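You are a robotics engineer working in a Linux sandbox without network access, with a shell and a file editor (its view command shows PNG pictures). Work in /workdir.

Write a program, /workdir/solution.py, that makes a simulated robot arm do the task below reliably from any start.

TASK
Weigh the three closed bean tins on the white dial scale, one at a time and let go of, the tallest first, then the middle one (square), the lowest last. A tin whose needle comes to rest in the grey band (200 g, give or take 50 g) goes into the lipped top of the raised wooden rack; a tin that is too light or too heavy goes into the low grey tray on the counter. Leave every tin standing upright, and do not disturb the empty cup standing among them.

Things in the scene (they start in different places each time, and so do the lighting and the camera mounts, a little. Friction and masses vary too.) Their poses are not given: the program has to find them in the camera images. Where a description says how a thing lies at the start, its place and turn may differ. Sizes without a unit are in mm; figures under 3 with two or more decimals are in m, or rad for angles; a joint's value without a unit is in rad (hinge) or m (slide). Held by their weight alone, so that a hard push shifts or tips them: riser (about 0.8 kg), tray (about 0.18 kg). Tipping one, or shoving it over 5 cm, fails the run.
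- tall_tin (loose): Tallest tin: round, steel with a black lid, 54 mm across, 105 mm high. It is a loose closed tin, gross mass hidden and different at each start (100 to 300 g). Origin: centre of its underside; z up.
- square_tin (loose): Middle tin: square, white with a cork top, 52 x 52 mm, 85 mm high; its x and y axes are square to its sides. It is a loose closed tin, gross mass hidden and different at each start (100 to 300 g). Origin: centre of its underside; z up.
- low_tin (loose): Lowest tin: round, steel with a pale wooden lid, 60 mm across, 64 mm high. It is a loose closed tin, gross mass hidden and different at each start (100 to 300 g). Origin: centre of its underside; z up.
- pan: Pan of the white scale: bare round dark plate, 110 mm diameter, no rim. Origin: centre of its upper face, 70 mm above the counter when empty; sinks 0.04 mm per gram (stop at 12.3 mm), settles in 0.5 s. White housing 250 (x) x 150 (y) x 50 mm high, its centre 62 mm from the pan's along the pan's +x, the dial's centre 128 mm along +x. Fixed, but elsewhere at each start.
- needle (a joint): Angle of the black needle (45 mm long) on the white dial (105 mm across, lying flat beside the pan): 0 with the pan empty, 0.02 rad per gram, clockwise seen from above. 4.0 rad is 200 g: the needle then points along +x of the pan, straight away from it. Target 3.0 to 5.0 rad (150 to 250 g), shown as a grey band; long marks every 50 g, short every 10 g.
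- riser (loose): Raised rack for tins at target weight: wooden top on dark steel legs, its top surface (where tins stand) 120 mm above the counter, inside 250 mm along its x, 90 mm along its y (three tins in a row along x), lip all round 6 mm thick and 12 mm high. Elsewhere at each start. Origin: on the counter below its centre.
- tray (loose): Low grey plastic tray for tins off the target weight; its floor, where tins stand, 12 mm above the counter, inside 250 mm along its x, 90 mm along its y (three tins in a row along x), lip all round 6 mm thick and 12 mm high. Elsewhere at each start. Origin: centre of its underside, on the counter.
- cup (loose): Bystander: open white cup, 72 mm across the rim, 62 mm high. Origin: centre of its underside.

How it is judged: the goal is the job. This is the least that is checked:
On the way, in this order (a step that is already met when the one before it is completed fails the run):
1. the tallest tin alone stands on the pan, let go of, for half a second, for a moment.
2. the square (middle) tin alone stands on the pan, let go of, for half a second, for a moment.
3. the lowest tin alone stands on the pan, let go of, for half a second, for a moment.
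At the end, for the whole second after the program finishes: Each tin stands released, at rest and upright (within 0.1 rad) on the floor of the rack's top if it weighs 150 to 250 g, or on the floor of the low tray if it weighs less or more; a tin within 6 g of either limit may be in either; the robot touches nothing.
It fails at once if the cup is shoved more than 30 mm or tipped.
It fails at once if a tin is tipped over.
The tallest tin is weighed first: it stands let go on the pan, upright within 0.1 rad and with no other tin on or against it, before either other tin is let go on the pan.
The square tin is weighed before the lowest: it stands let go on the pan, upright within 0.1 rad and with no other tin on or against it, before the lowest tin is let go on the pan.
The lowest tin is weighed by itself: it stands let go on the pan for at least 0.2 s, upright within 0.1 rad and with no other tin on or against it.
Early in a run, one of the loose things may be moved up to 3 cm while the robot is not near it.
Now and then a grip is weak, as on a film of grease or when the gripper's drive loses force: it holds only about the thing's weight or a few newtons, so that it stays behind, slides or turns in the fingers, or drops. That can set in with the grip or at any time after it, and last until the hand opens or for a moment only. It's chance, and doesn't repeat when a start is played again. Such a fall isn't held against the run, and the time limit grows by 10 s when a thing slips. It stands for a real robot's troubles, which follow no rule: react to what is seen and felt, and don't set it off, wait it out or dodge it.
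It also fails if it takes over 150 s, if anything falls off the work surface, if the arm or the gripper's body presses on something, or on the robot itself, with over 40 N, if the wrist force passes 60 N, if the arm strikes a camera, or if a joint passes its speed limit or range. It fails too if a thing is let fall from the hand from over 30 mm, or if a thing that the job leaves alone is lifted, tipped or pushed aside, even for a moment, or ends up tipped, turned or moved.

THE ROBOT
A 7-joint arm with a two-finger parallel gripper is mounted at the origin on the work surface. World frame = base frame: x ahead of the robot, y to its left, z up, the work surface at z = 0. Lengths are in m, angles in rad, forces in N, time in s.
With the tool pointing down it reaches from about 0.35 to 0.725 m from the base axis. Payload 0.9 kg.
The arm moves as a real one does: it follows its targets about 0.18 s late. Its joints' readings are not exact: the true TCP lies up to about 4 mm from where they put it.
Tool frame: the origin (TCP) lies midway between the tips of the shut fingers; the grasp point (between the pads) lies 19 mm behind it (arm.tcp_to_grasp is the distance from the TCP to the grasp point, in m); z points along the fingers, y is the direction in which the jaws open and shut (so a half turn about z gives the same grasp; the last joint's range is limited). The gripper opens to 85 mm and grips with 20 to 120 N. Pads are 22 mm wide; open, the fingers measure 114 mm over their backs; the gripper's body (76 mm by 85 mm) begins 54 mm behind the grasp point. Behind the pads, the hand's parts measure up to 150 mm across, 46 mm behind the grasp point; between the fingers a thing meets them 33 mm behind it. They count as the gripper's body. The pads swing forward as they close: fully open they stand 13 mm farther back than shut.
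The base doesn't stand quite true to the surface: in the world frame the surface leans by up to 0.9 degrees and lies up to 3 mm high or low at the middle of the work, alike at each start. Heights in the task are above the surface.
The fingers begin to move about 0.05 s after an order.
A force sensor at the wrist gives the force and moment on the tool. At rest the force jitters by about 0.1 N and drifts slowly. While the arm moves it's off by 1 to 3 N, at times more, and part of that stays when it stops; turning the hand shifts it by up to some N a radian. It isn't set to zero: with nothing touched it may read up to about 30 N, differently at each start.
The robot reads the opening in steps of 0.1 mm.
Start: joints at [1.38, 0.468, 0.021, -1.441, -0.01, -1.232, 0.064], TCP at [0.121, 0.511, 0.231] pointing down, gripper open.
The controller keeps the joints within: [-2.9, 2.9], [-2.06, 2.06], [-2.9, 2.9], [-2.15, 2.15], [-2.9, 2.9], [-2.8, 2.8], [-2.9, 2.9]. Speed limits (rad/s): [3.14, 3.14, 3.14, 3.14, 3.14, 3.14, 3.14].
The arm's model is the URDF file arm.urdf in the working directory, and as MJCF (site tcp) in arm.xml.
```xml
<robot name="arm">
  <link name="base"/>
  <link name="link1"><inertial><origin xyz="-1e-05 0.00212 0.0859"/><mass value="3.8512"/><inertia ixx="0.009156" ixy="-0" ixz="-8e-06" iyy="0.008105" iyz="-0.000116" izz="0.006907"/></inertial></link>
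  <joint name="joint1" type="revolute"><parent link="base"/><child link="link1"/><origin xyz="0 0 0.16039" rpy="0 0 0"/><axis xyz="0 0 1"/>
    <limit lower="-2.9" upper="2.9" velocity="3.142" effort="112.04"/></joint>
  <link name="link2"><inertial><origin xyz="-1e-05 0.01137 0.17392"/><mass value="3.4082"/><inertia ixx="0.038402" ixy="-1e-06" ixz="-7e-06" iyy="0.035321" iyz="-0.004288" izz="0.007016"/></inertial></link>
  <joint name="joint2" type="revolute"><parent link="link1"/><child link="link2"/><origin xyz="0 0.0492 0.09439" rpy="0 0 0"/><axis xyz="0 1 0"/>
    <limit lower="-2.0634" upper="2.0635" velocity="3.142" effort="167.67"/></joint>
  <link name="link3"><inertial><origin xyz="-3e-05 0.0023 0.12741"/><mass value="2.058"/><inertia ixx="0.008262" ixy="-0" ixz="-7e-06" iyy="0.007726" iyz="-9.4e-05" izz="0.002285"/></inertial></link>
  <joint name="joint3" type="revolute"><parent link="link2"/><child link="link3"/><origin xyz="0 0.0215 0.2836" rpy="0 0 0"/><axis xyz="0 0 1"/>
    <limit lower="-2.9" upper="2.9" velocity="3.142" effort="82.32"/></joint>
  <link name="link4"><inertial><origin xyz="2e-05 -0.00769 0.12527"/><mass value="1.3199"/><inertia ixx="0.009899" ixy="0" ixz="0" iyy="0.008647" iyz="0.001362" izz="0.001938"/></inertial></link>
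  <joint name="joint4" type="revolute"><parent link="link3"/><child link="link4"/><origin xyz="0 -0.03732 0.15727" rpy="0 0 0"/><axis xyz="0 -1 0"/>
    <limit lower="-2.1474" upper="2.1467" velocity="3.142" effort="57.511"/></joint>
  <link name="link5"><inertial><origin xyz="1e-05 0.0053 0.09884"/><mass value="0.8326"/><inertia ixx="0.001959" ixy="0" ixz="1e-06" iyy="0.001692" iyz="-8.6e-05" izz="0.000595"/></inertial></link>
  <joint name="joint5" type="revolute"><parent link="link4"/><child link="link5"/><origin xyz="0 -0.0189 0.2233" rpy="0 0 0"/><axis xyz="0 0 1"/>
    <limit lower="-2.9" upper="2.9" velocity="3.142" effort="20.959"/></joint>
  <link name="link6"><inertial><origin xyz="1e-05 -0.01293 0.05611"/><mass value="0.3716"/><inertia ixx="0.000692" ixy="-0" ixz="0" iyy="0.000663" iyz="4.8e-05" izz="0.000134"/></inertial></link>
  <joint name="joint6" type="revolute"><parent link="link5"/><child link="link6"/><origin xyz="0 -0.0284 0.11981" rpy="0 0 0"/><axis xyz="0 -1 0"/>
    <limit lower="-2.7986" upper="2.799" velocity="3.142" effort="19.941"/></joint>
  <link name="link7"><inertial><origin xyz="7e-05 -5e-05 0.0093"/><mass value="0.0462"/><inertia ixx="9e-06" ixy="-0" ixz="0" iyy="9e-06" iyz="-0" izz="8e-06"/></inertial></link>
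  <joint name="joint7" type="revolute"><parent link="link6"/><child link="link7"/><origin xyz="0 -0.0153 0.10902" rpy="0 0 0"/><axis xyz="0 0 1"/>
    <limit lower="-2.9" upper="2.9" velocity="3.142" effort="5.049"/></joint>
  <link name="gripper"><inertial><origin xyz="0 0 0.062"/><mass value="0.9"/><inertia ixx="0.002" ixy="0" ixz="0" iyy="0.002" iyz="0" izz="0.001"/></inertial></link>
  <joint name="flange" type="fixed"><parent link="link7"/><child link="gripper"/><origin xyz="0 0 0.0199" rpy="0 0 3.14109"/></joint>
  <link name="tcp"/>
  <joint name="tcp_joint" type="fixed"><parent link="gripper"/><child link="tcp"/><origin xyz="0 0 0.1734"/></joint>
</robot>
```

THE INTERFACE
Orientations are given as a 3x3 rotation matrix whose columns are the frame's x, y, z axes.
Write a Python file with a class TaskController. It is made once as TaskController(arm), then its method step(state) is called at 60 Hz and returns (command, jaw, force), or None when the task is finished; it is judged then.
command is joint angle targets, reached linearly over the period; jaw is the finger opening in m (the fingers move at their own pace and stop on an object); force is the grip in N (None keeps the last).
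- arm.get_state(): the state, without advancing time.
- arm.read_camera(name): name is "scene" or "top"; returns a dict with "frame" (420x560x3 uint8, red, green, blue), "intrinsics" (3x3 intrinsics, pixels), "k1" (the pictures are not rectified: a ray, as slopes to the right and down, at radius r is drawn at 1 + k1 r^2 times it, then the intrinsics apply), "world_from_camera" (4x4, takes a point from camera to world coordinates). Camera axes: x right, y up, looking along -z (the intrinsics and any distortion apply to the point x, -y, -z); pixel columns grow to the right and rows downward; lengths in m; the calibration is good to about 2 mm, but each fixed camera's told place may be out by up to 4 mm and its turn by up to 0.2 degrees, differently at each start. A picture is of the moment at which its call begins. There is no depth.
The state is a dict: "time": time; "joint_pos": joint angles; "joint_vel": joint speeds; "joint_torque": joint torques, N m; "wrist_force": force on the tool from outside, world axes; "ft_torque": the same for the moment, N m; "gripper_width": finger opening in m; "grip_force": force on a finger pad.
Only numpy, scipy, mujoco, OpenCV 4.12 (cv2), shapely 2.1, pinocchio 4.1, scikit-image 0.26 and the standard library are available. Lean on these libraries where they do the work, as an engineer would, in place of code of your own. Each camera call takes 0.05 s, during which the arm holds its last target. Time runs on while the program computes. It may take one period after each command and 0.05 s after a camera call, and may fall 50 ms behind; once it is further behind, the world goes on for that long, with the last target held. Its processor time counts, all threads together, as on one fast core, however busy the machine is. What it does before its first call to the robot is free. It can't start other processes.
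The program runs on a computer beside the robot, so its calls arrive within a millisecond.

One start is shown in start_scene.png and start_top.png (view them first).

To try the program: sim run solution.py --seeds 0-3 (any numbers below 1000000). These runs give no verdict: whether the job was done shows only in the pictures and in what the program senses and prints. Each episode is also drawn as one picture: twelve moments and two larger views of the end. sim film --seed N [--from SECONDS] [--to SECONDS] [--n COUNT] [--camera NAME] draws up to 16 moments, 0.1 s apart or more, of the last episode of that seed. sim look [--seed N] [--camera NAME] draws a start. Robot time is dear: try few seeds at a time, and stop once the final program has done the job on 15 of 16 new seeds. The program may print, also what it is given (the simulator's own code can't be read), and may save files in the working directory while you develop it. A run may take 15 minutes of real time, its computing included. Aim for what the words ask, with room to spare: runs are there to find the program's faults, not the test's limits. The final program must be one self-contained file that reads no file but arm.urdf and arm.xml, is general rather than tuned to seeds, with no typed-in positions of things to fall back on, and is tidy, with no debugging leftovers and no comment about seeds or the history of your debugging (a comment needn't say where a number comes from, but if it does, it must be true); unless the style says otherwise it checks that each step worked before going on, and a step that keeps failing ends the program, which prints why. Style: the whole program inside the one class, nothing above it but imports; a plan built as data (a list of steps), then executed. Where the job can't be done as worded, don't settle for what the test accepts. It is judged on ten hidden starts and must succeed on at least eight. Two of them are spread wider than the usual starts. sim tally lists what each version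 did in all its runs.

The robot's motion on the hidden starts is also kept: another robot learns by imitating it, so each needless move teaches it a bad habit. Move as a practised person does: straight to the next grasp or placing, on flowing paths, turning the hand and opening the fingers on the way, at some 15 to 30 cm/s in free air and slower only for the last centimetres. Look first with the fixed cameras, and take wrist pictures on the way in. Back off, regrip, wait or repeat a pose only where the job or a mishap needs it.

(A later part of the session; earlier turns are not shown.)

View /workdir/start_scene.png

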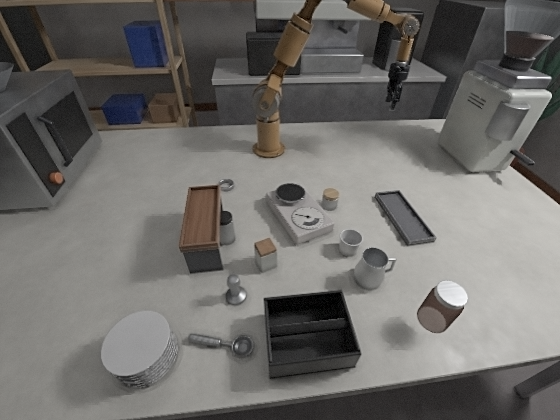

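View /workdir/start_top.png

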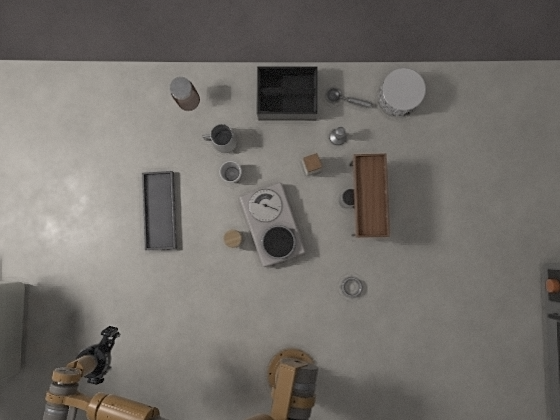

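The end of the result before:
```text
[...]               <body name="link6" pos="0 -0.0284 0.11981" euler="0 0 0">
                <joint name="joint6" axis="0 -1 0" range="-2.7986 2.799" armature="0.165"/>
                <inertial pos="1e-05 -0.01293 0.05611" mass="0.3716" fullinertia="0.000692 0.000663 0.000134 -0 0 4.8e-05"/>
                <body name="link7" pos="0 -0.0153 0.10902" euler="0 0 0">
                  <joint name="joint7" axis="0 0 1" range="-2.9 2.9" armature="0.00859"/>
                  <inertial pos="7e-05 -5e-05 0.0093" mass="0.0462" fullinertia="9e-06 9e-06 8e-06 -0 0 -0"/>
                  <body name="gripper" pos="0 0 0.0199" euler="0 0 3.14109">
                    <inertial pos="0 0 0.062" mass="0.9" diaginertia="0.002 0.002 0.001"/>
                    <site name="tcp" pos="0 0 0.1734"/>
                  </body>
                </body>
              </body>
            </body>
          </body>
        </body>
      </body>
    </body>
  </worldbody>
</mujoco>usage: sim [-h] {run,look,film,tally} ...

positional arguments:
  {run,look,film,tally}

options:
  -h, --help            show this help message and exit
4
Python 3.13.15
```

```bash
cd /workdir; sim run --help; sim look --help; sim film --help; sim tally --help; ls pics; sim look --seed 1; ls pics
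```

```text
usage: sim run [-h] [--seeds SEEDS] [--film] program

positional arguments:
  program

options:
  -h, --help     show this help message and exit
  --seeds SEEDS
  --film
usage: sim look [-h] [--seed SEED] [--camera CAMERA]

options:
  -h, --help       show this help message and exit
  --seed SEED
  --camera CAMERA
usage: sim film [-h] [--seed SEED] [--from START] [--to STOP] [--n N]
                [--camera CAMERA]

options:
  -h, --help       show this help message and exit
  --seed SEED
  --from START
  --to STOP
  --n N
  --camera CAMERA
usage: sim tally [-h] [program]

positional arguments:
  program

options:
  -h, --help  show this help message and exit
picture: /workdir/pics/look_1.png
look_1.png
```

View /workdir/pics/look_1.png

```bash
cd /workdir; python -c "
import cv2
print(cv2.imread('pics/look_1.png').shape)"; sim look --seed 2 --camera top; ls pics;  python -c "
import cv2,glob
for f in glob.glob('pics/*'): print(f,cv2.imread(f).shape)"; pip list 2>/dev/null
```

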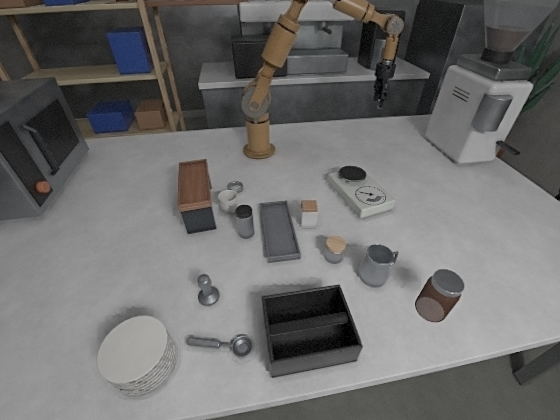

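```text
(420, 560, 3)
picture: /workdir/pics/look_2.png
look_1.png
look_2.png
pics/look_1.png (420, 560, 3)
pics/look_2.png (420, 560, 3)
```

```bash
cd /workdir; mkdir -p dev data; cat > dev/capture.py <<'E'
import pickle, os, glob, numpy as np
class TaskController:
    def __init__(self, arm):
        self.arm=arm
    def step(self, state):
        d={'state':state}
        for c in ('top','scene'):
            d[c]=self.arm.read_camera(c)
        d['top2']=self.arm.read_camera('top')
        d['scene2']=self.arm.read_camera('scene')
        n=len(glob.glob('/workdir/data/cap_*.pkl'))
        pickle.dump(d,open('/workdir/data/cap_%03d.pkl'%n,'wb'))
        np.set_printoptions(precision=4,suppress=True)
        if n<2:
            print(state, dir(self.arm), self.arm.tcp_to_grasp)
            for c in ('top','scene'): print({k:v for k,v in d[c].items() if k!='frame'})
        return None
E
time sim run dev/capture.py --seeds 0-1; ls data pics
```

```text
seed 0: ran (1.5 s)
  peaks (forces smoothed over 0.04 s; joint_speed as a share of its limit): {'wrist_N': 0.08, 'joint_speed': 0.0}
  printed:
    {'time': 0.0, 'joint_pos': array([ 1.3804,  0.469 ,  0.0206, -1.4421, -0.0097, -1.232 ,  0.0644]), 'joint_vel': array([-0.0021, -0.001 , -0.0017, -0.0005,  0.001 ,  0.0034,  0.0004]), 'joint_torque': array([  0.0648, -27.5947,  -0.8872,   8.2077,  -0.4749,  -0.0148,
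             0.039 ]), 'wrist_force': array([ 2.2112,  4.1256, -6.9025]), 'ft_torque': array([ 0.1052, -0.1365, -0.0506]), 'grip_force': 0.0, 'gripper_width': 0.08535} ['PlanningError', '__class__', '__delattr__', '__dict__', '__dir__', '__doc__', '__eq__', '__format__', '__ge__', '__getattribute__', '__getstate__', '__gt__', '__hash__', '__init__', '__init_subclass__', '__le__', '__lt__', '__module__', '__ne__', '__new__', '__reduce__', '__reduce_ex__', '__repr__', '__setattr__', '__sizeof__', '__str__', '__subclasshook__', '__weakref__', 'get_state', 'read_camera', 'tcp_to_grasp'] 0.0187
    {'intrinsics': array([[492.3197,   0.    , 281.8718],
           [  0.    , 492.3197, 216.6238],
           [  0.    ,   0.    ,   1.    ]]), 'k1': 0.04859097251668141, 'world_from_camera': array([[-0.0059,  0.9964, -0.0847,  0.3977],
           [-1.    , -0.0063, -0.0037,  0.0081],
           [-0.0042,  0.0846,  0.9964,  1.6717],
           [ 0.    ,  0.    ,  0.    ,  1.    ]])}
    {'intrinsics': array([[278.6794,   0.    , 284.8812],
           [  0.    , 278.6794, 208.4562],
           [  0.    ,   0.    ,   1.    ]]), 'k1': -0.0326019509522973, 'world_from_camera': array([[ 0.1339, -0.6754,  0.7252,  1.2211],
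           [ 0.9909,  0.0836, -0.1052, -0.0729],
           [ 0.0104,  0.7327,  0.6805,  0.7179],
           [ 0.    ,  0.    ,  0.    ,  1.    ]])}
seed 1: ran (1.5 s)
  peaks (forces smoothed over 0.04 s; joint_speed as a share of its limit): {'wrist_N': 0.08, 'joint_speed': 0.0}
  printed:
    {'time': 0.0, 'joint_pos': array([ 1.3804,  0.469 ,  0.0206, -1.4421, -0.0097, -1.232 ,  0.0644]), 'joint_vel': array([-0.0018, -0.0002,  0.0023,  0.0013,  0.0013,  0.0018,  0.001 ]), 'joint_torque': array([  0.0705, -27.5523,  -0.8668,   8.2581,  -0.4372,   0.0014,
             0.0383]), 'wrist_force': array([ 0.58  , -4.0217, -1.7823]), 'ft_torque': array([-0.0415,  0.0003, -0.0385]), 'grip_force': 0.0, 'gripper_width': 0.08535} ['PlanningError', '__class__', '__delattr__', '__dict__', '__dir__', '__doc__', '__eq__', '__format__', '__ge__', '__getattribute__', '__getstate__', '__gt__', '__hash__', '__init__', '__init_subclass__', '__le__', '__lt__', '__module__', '__ne__', '__new__', '__reduce__', '__reduce_ex__', '__repr__', '__setattr__', '__sizeof__', '__str__', '__subclasshook__', '__weakref__', 'get_state', 'read_camera', 'tcp_to_grasp'] 0.0187
    {'intrinsics': array([[492.3197,   0.    , 281.8718],
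           [  0.    , 492.3197, 216.6238],
           [  0.    ,   0.    ,   1.    ]]), 'k1': 0.04859097251668141, 'world_from_camera': array([[-0.0202,  0.9956, -0.0911,  0.3826],
           [-0.9998, -0.0208, -0.006 ,  0.0178],
           [-0.0078,  0.091 ,  0.9958,  1.6943],
           [ 0.    ,  0.    ,  0.    ,  1.    ]])}
    {'intrinsics': array([[278.6794,   0.    , 284.8812],
           [  0.    , 278.6794, 208.4562],
           [  0.    ,   0.    ,   1.    ]]), 'k1': -0.0326019509522973, 'world_from_camera': array([[ 0.1744, -0.6493,  0.7402,  1.2232],
           [ 0.9846,  0.1049, -0.14  , -0.0947],
           [ 0.0132,  0.7533,  0.6576,  0.6813],
           [ 0.    ,  0.    ,  0.    ,  1.    ]])}
2 run
data:
cap_000.pkl
cap_001.pkl

pics:
look_1.png
look_2.png

real	0m4.304s
user	0m0.029s
sys	0m0.008s
```

```bash
cd /workdir; sim run dev/capture.py --seeds 2-23 | tail -3; ls data | wc -l; cat > dev/sheet.py <<'E'
import pickle,sys,cv2,numpy as np
a,b=int(sys.argv[1]),int(sys.argv[2])
rows=[]
for i in range(a,b):
    d=pickle.load(open('data/cap_%03d.pkl'%i,'rb'))
    t=cv2.resize(d['top']['frame'][90:330,110:450],None,fx=2,fy=2,interpolation=cv2.INTER_CUBIC)
    s=cv2.resize(d['scene']['frame'][110:350,130:470],None,fx=2,fy=2,interpolation=cv2.INTER_CUBIC)
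    im=np.hstack([t,s]); cv2.putText(im,str(i),(5,25),0,1,(255,255,0),2); rows.append(im)
cv2.imwrite(sys.argv[3],np.vstack(rows)[:,:,::-1])
E
for k in 0 1 2 3 4 5 6 7; do python dev/sheet.py $((k*3)) $((k*3+3)) pics/sheet$k.png; done
```

View /workdir/pics/sheet0.png

View /workdir/pics/sheet1.png

View /workdir/pics/sheet2.png

View /workdir/pics/sheet3.png

```text
seed 23: ran (1.5 s)
  peaks (forces smoothed over 0.04 s; joint_speed as a share of its limit): {'wrist_N': 0.08, 'joint_speed': 0.0}
22 run
24
```

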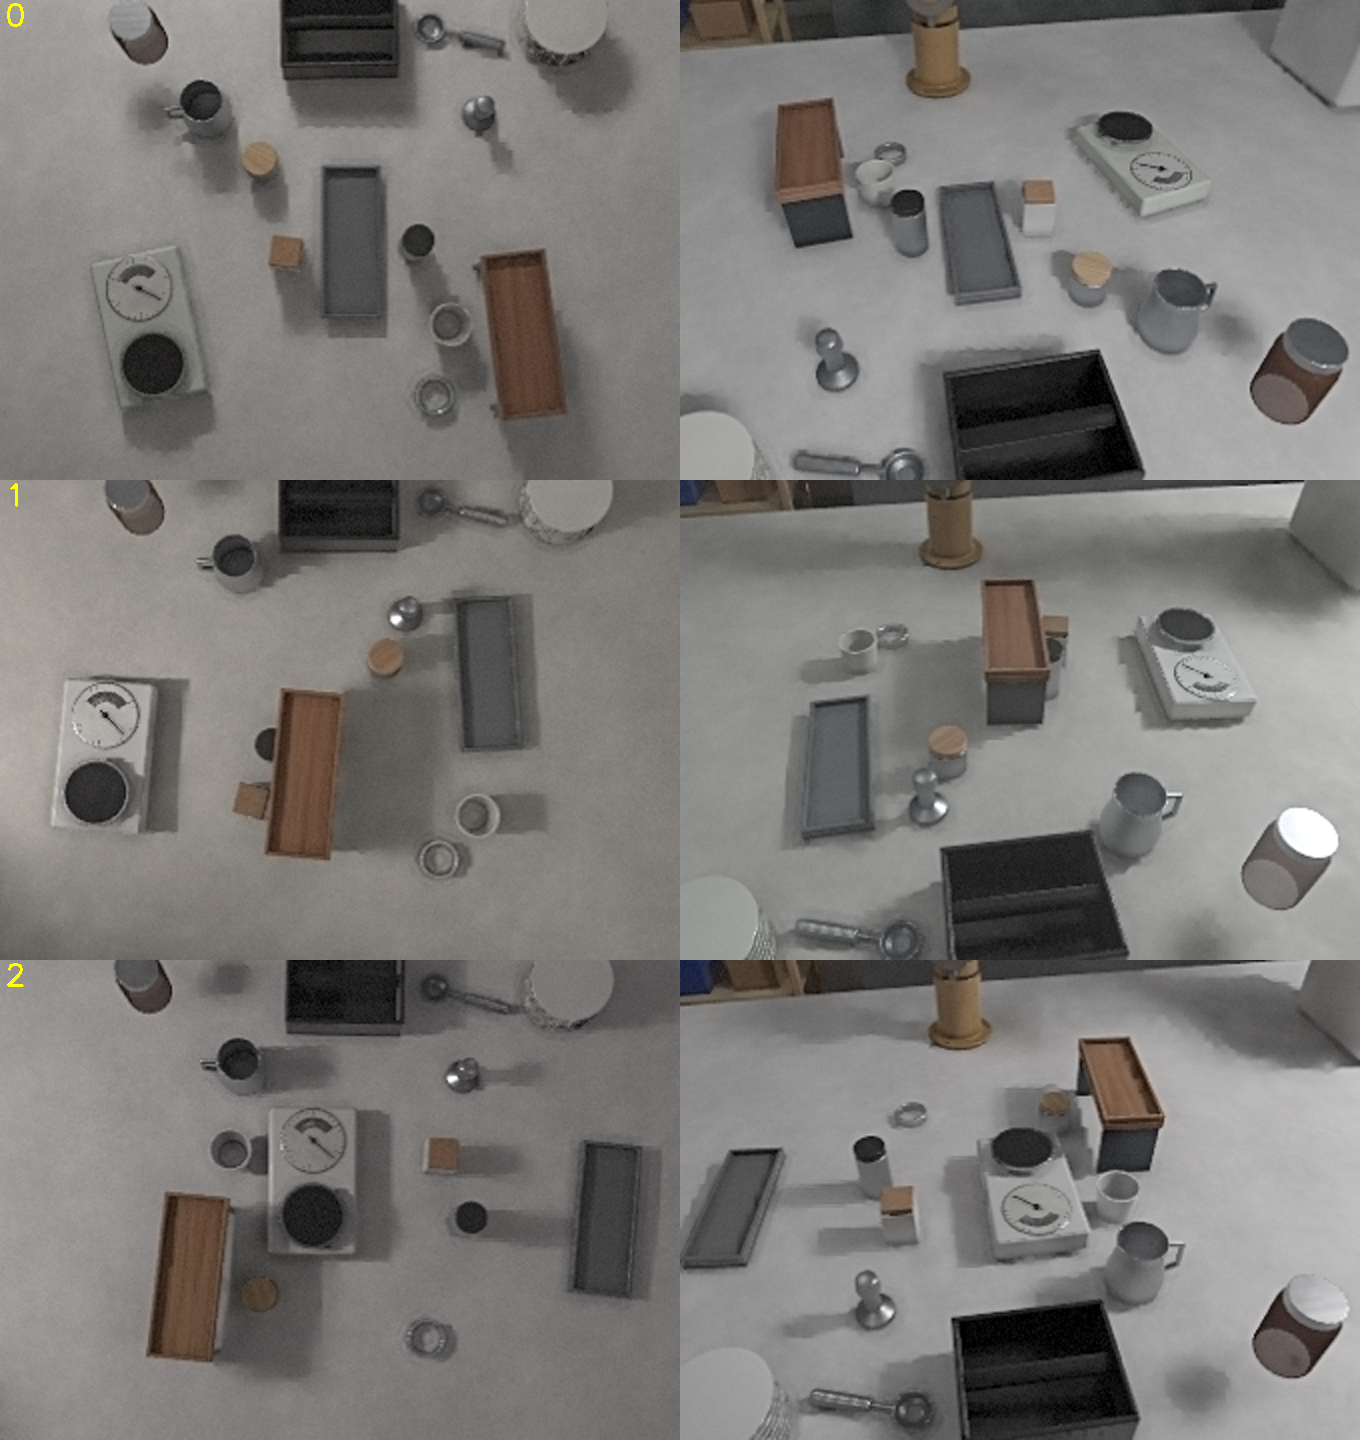

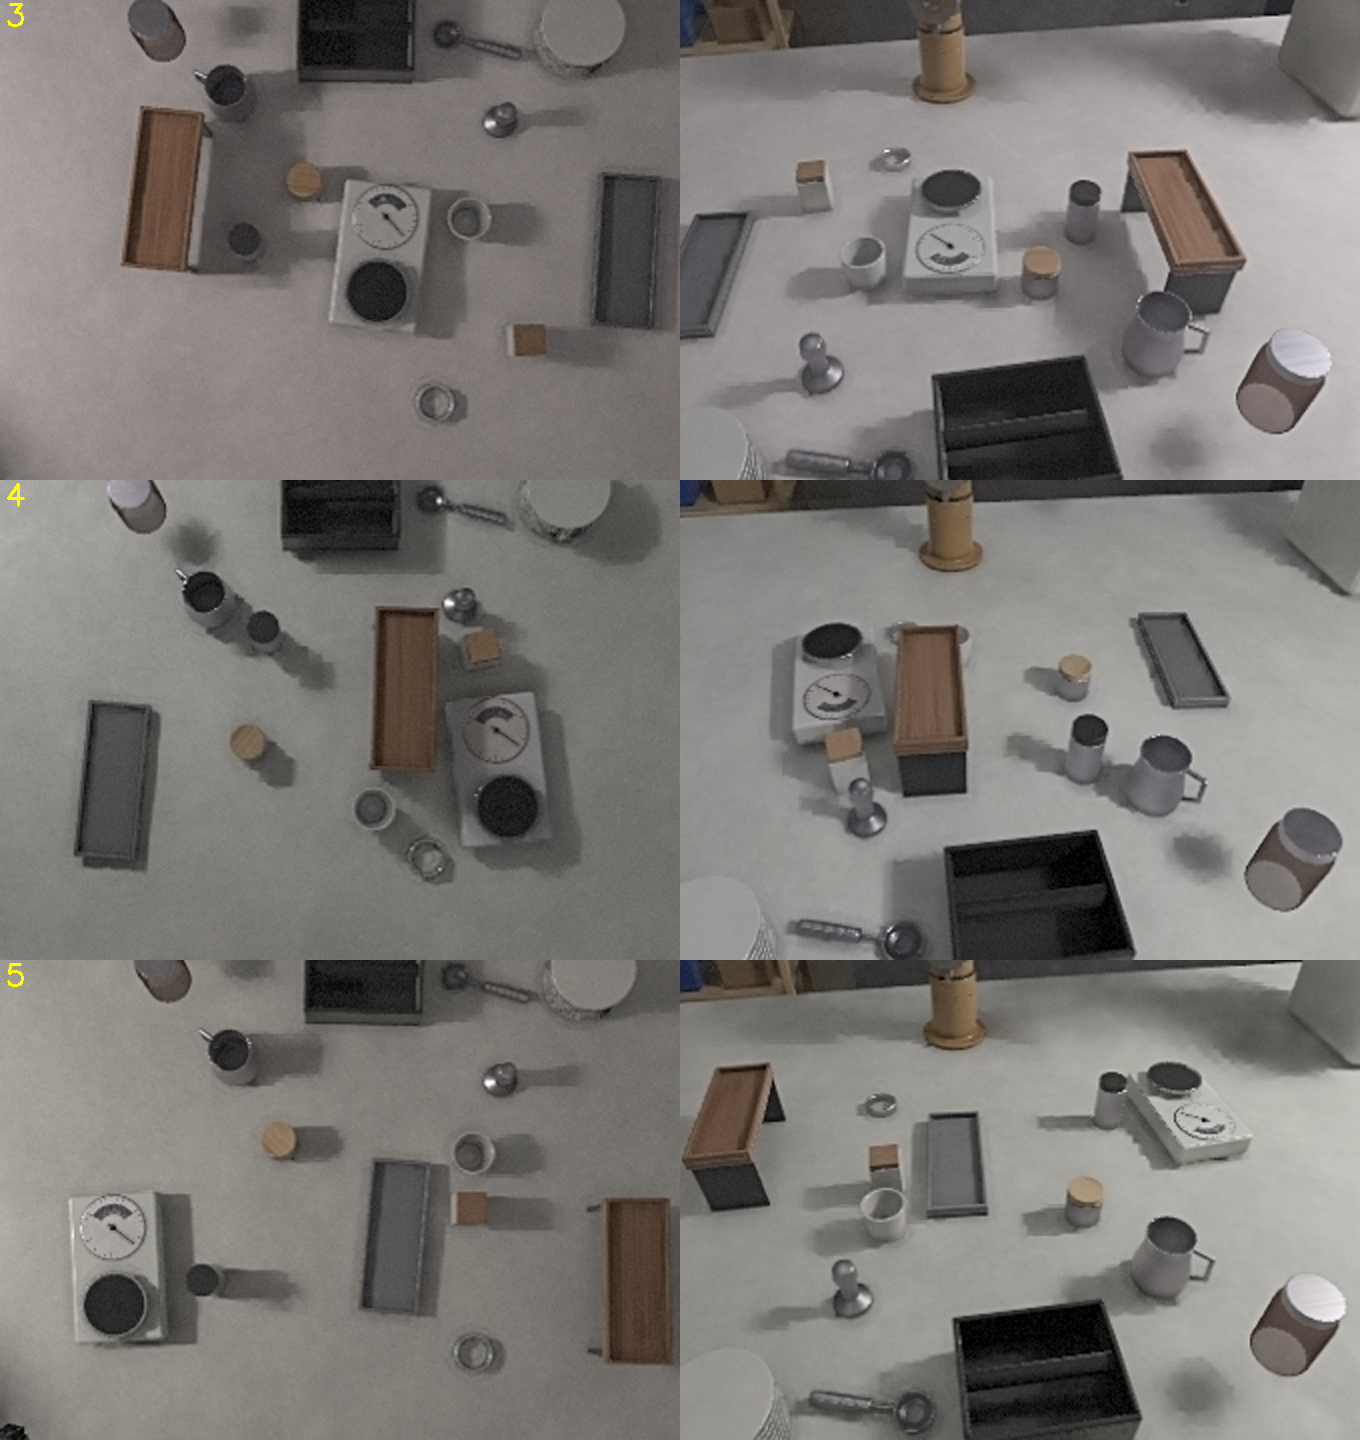

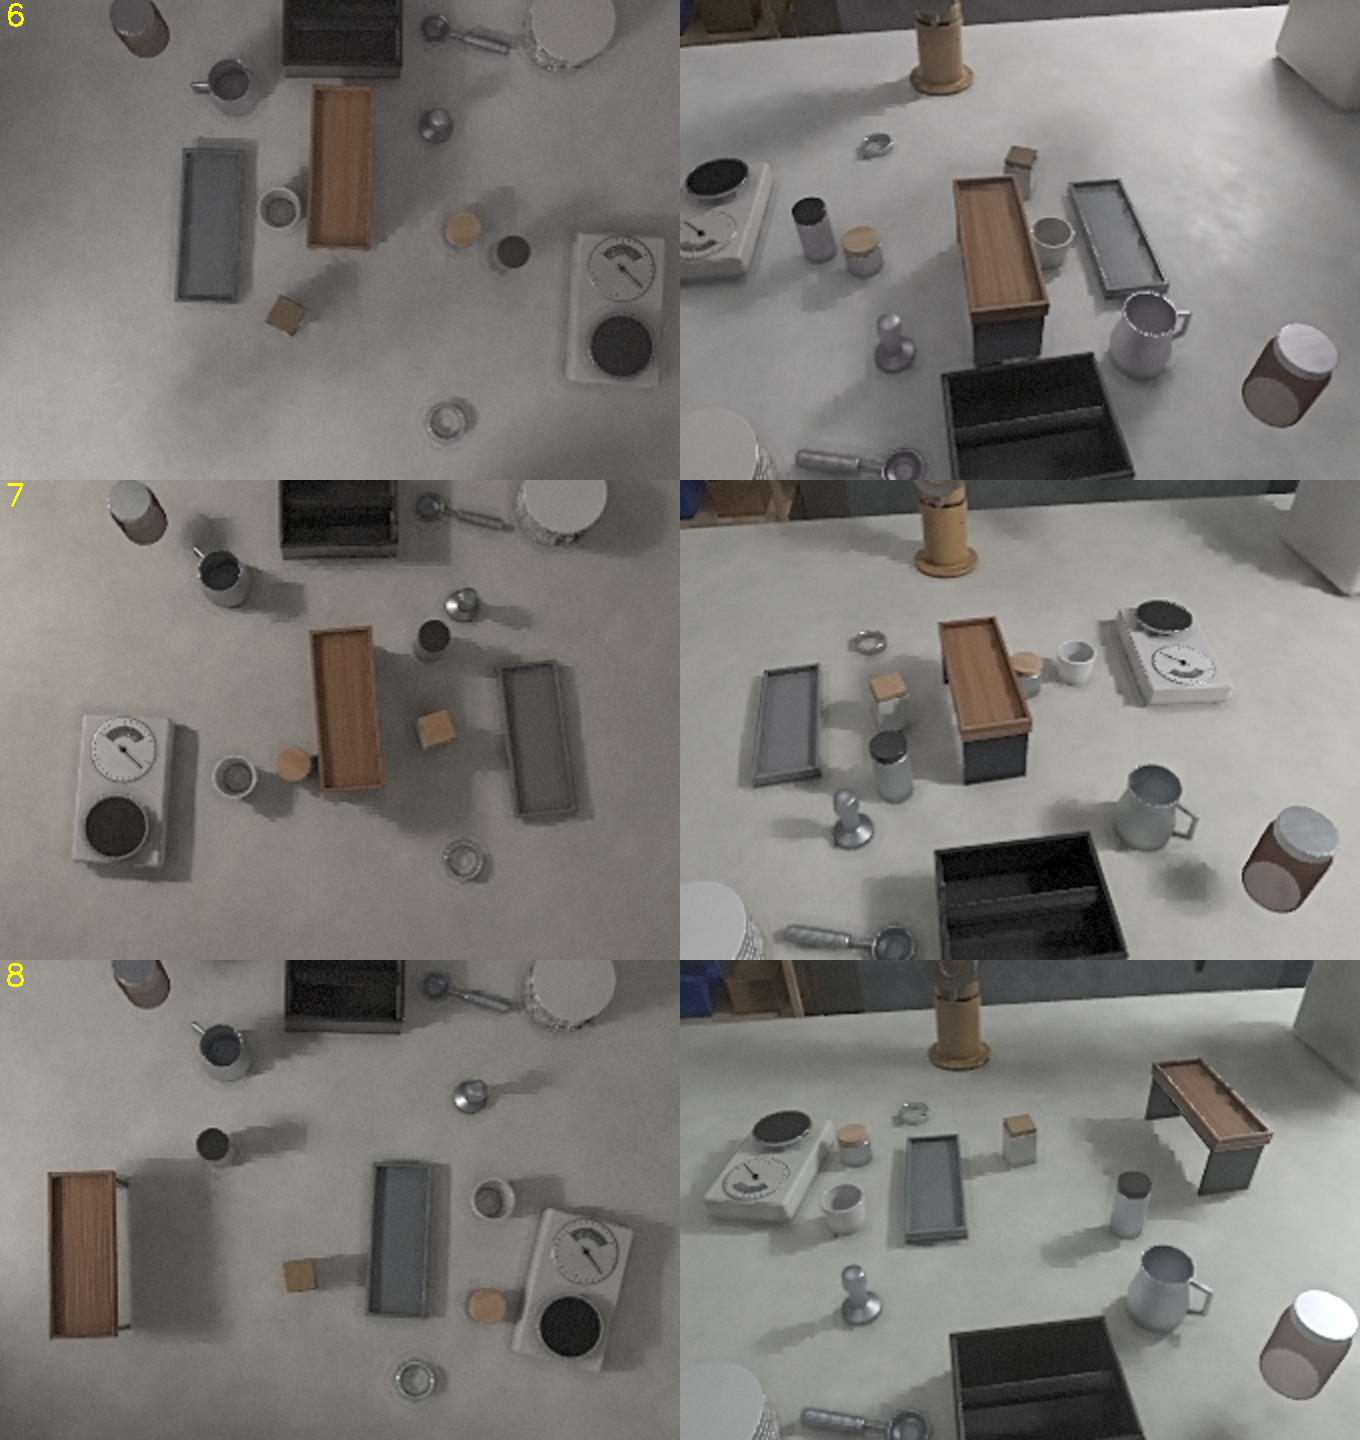

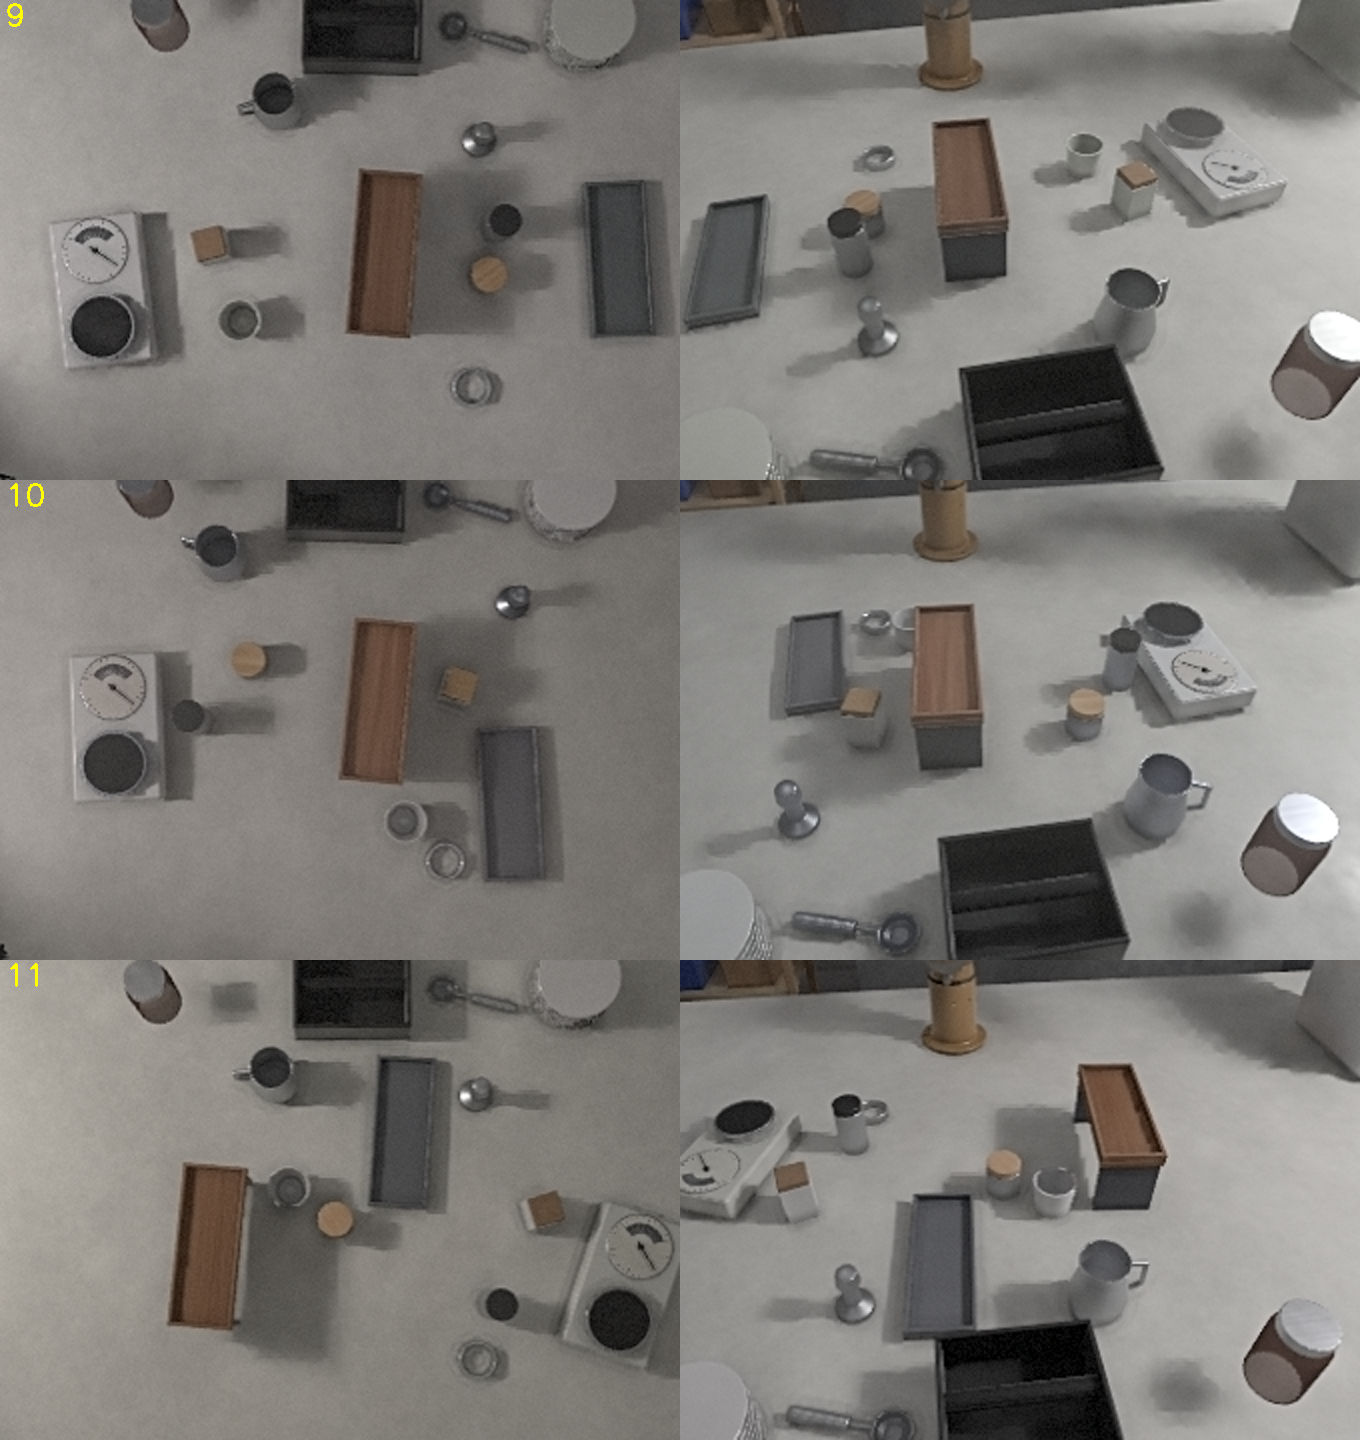

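View /workdir/pics/sheet4.png

View /workdir/pics/sheet5.png

View /workdir/pics/sheet6.png

View /workdir/pics/sheet7.png

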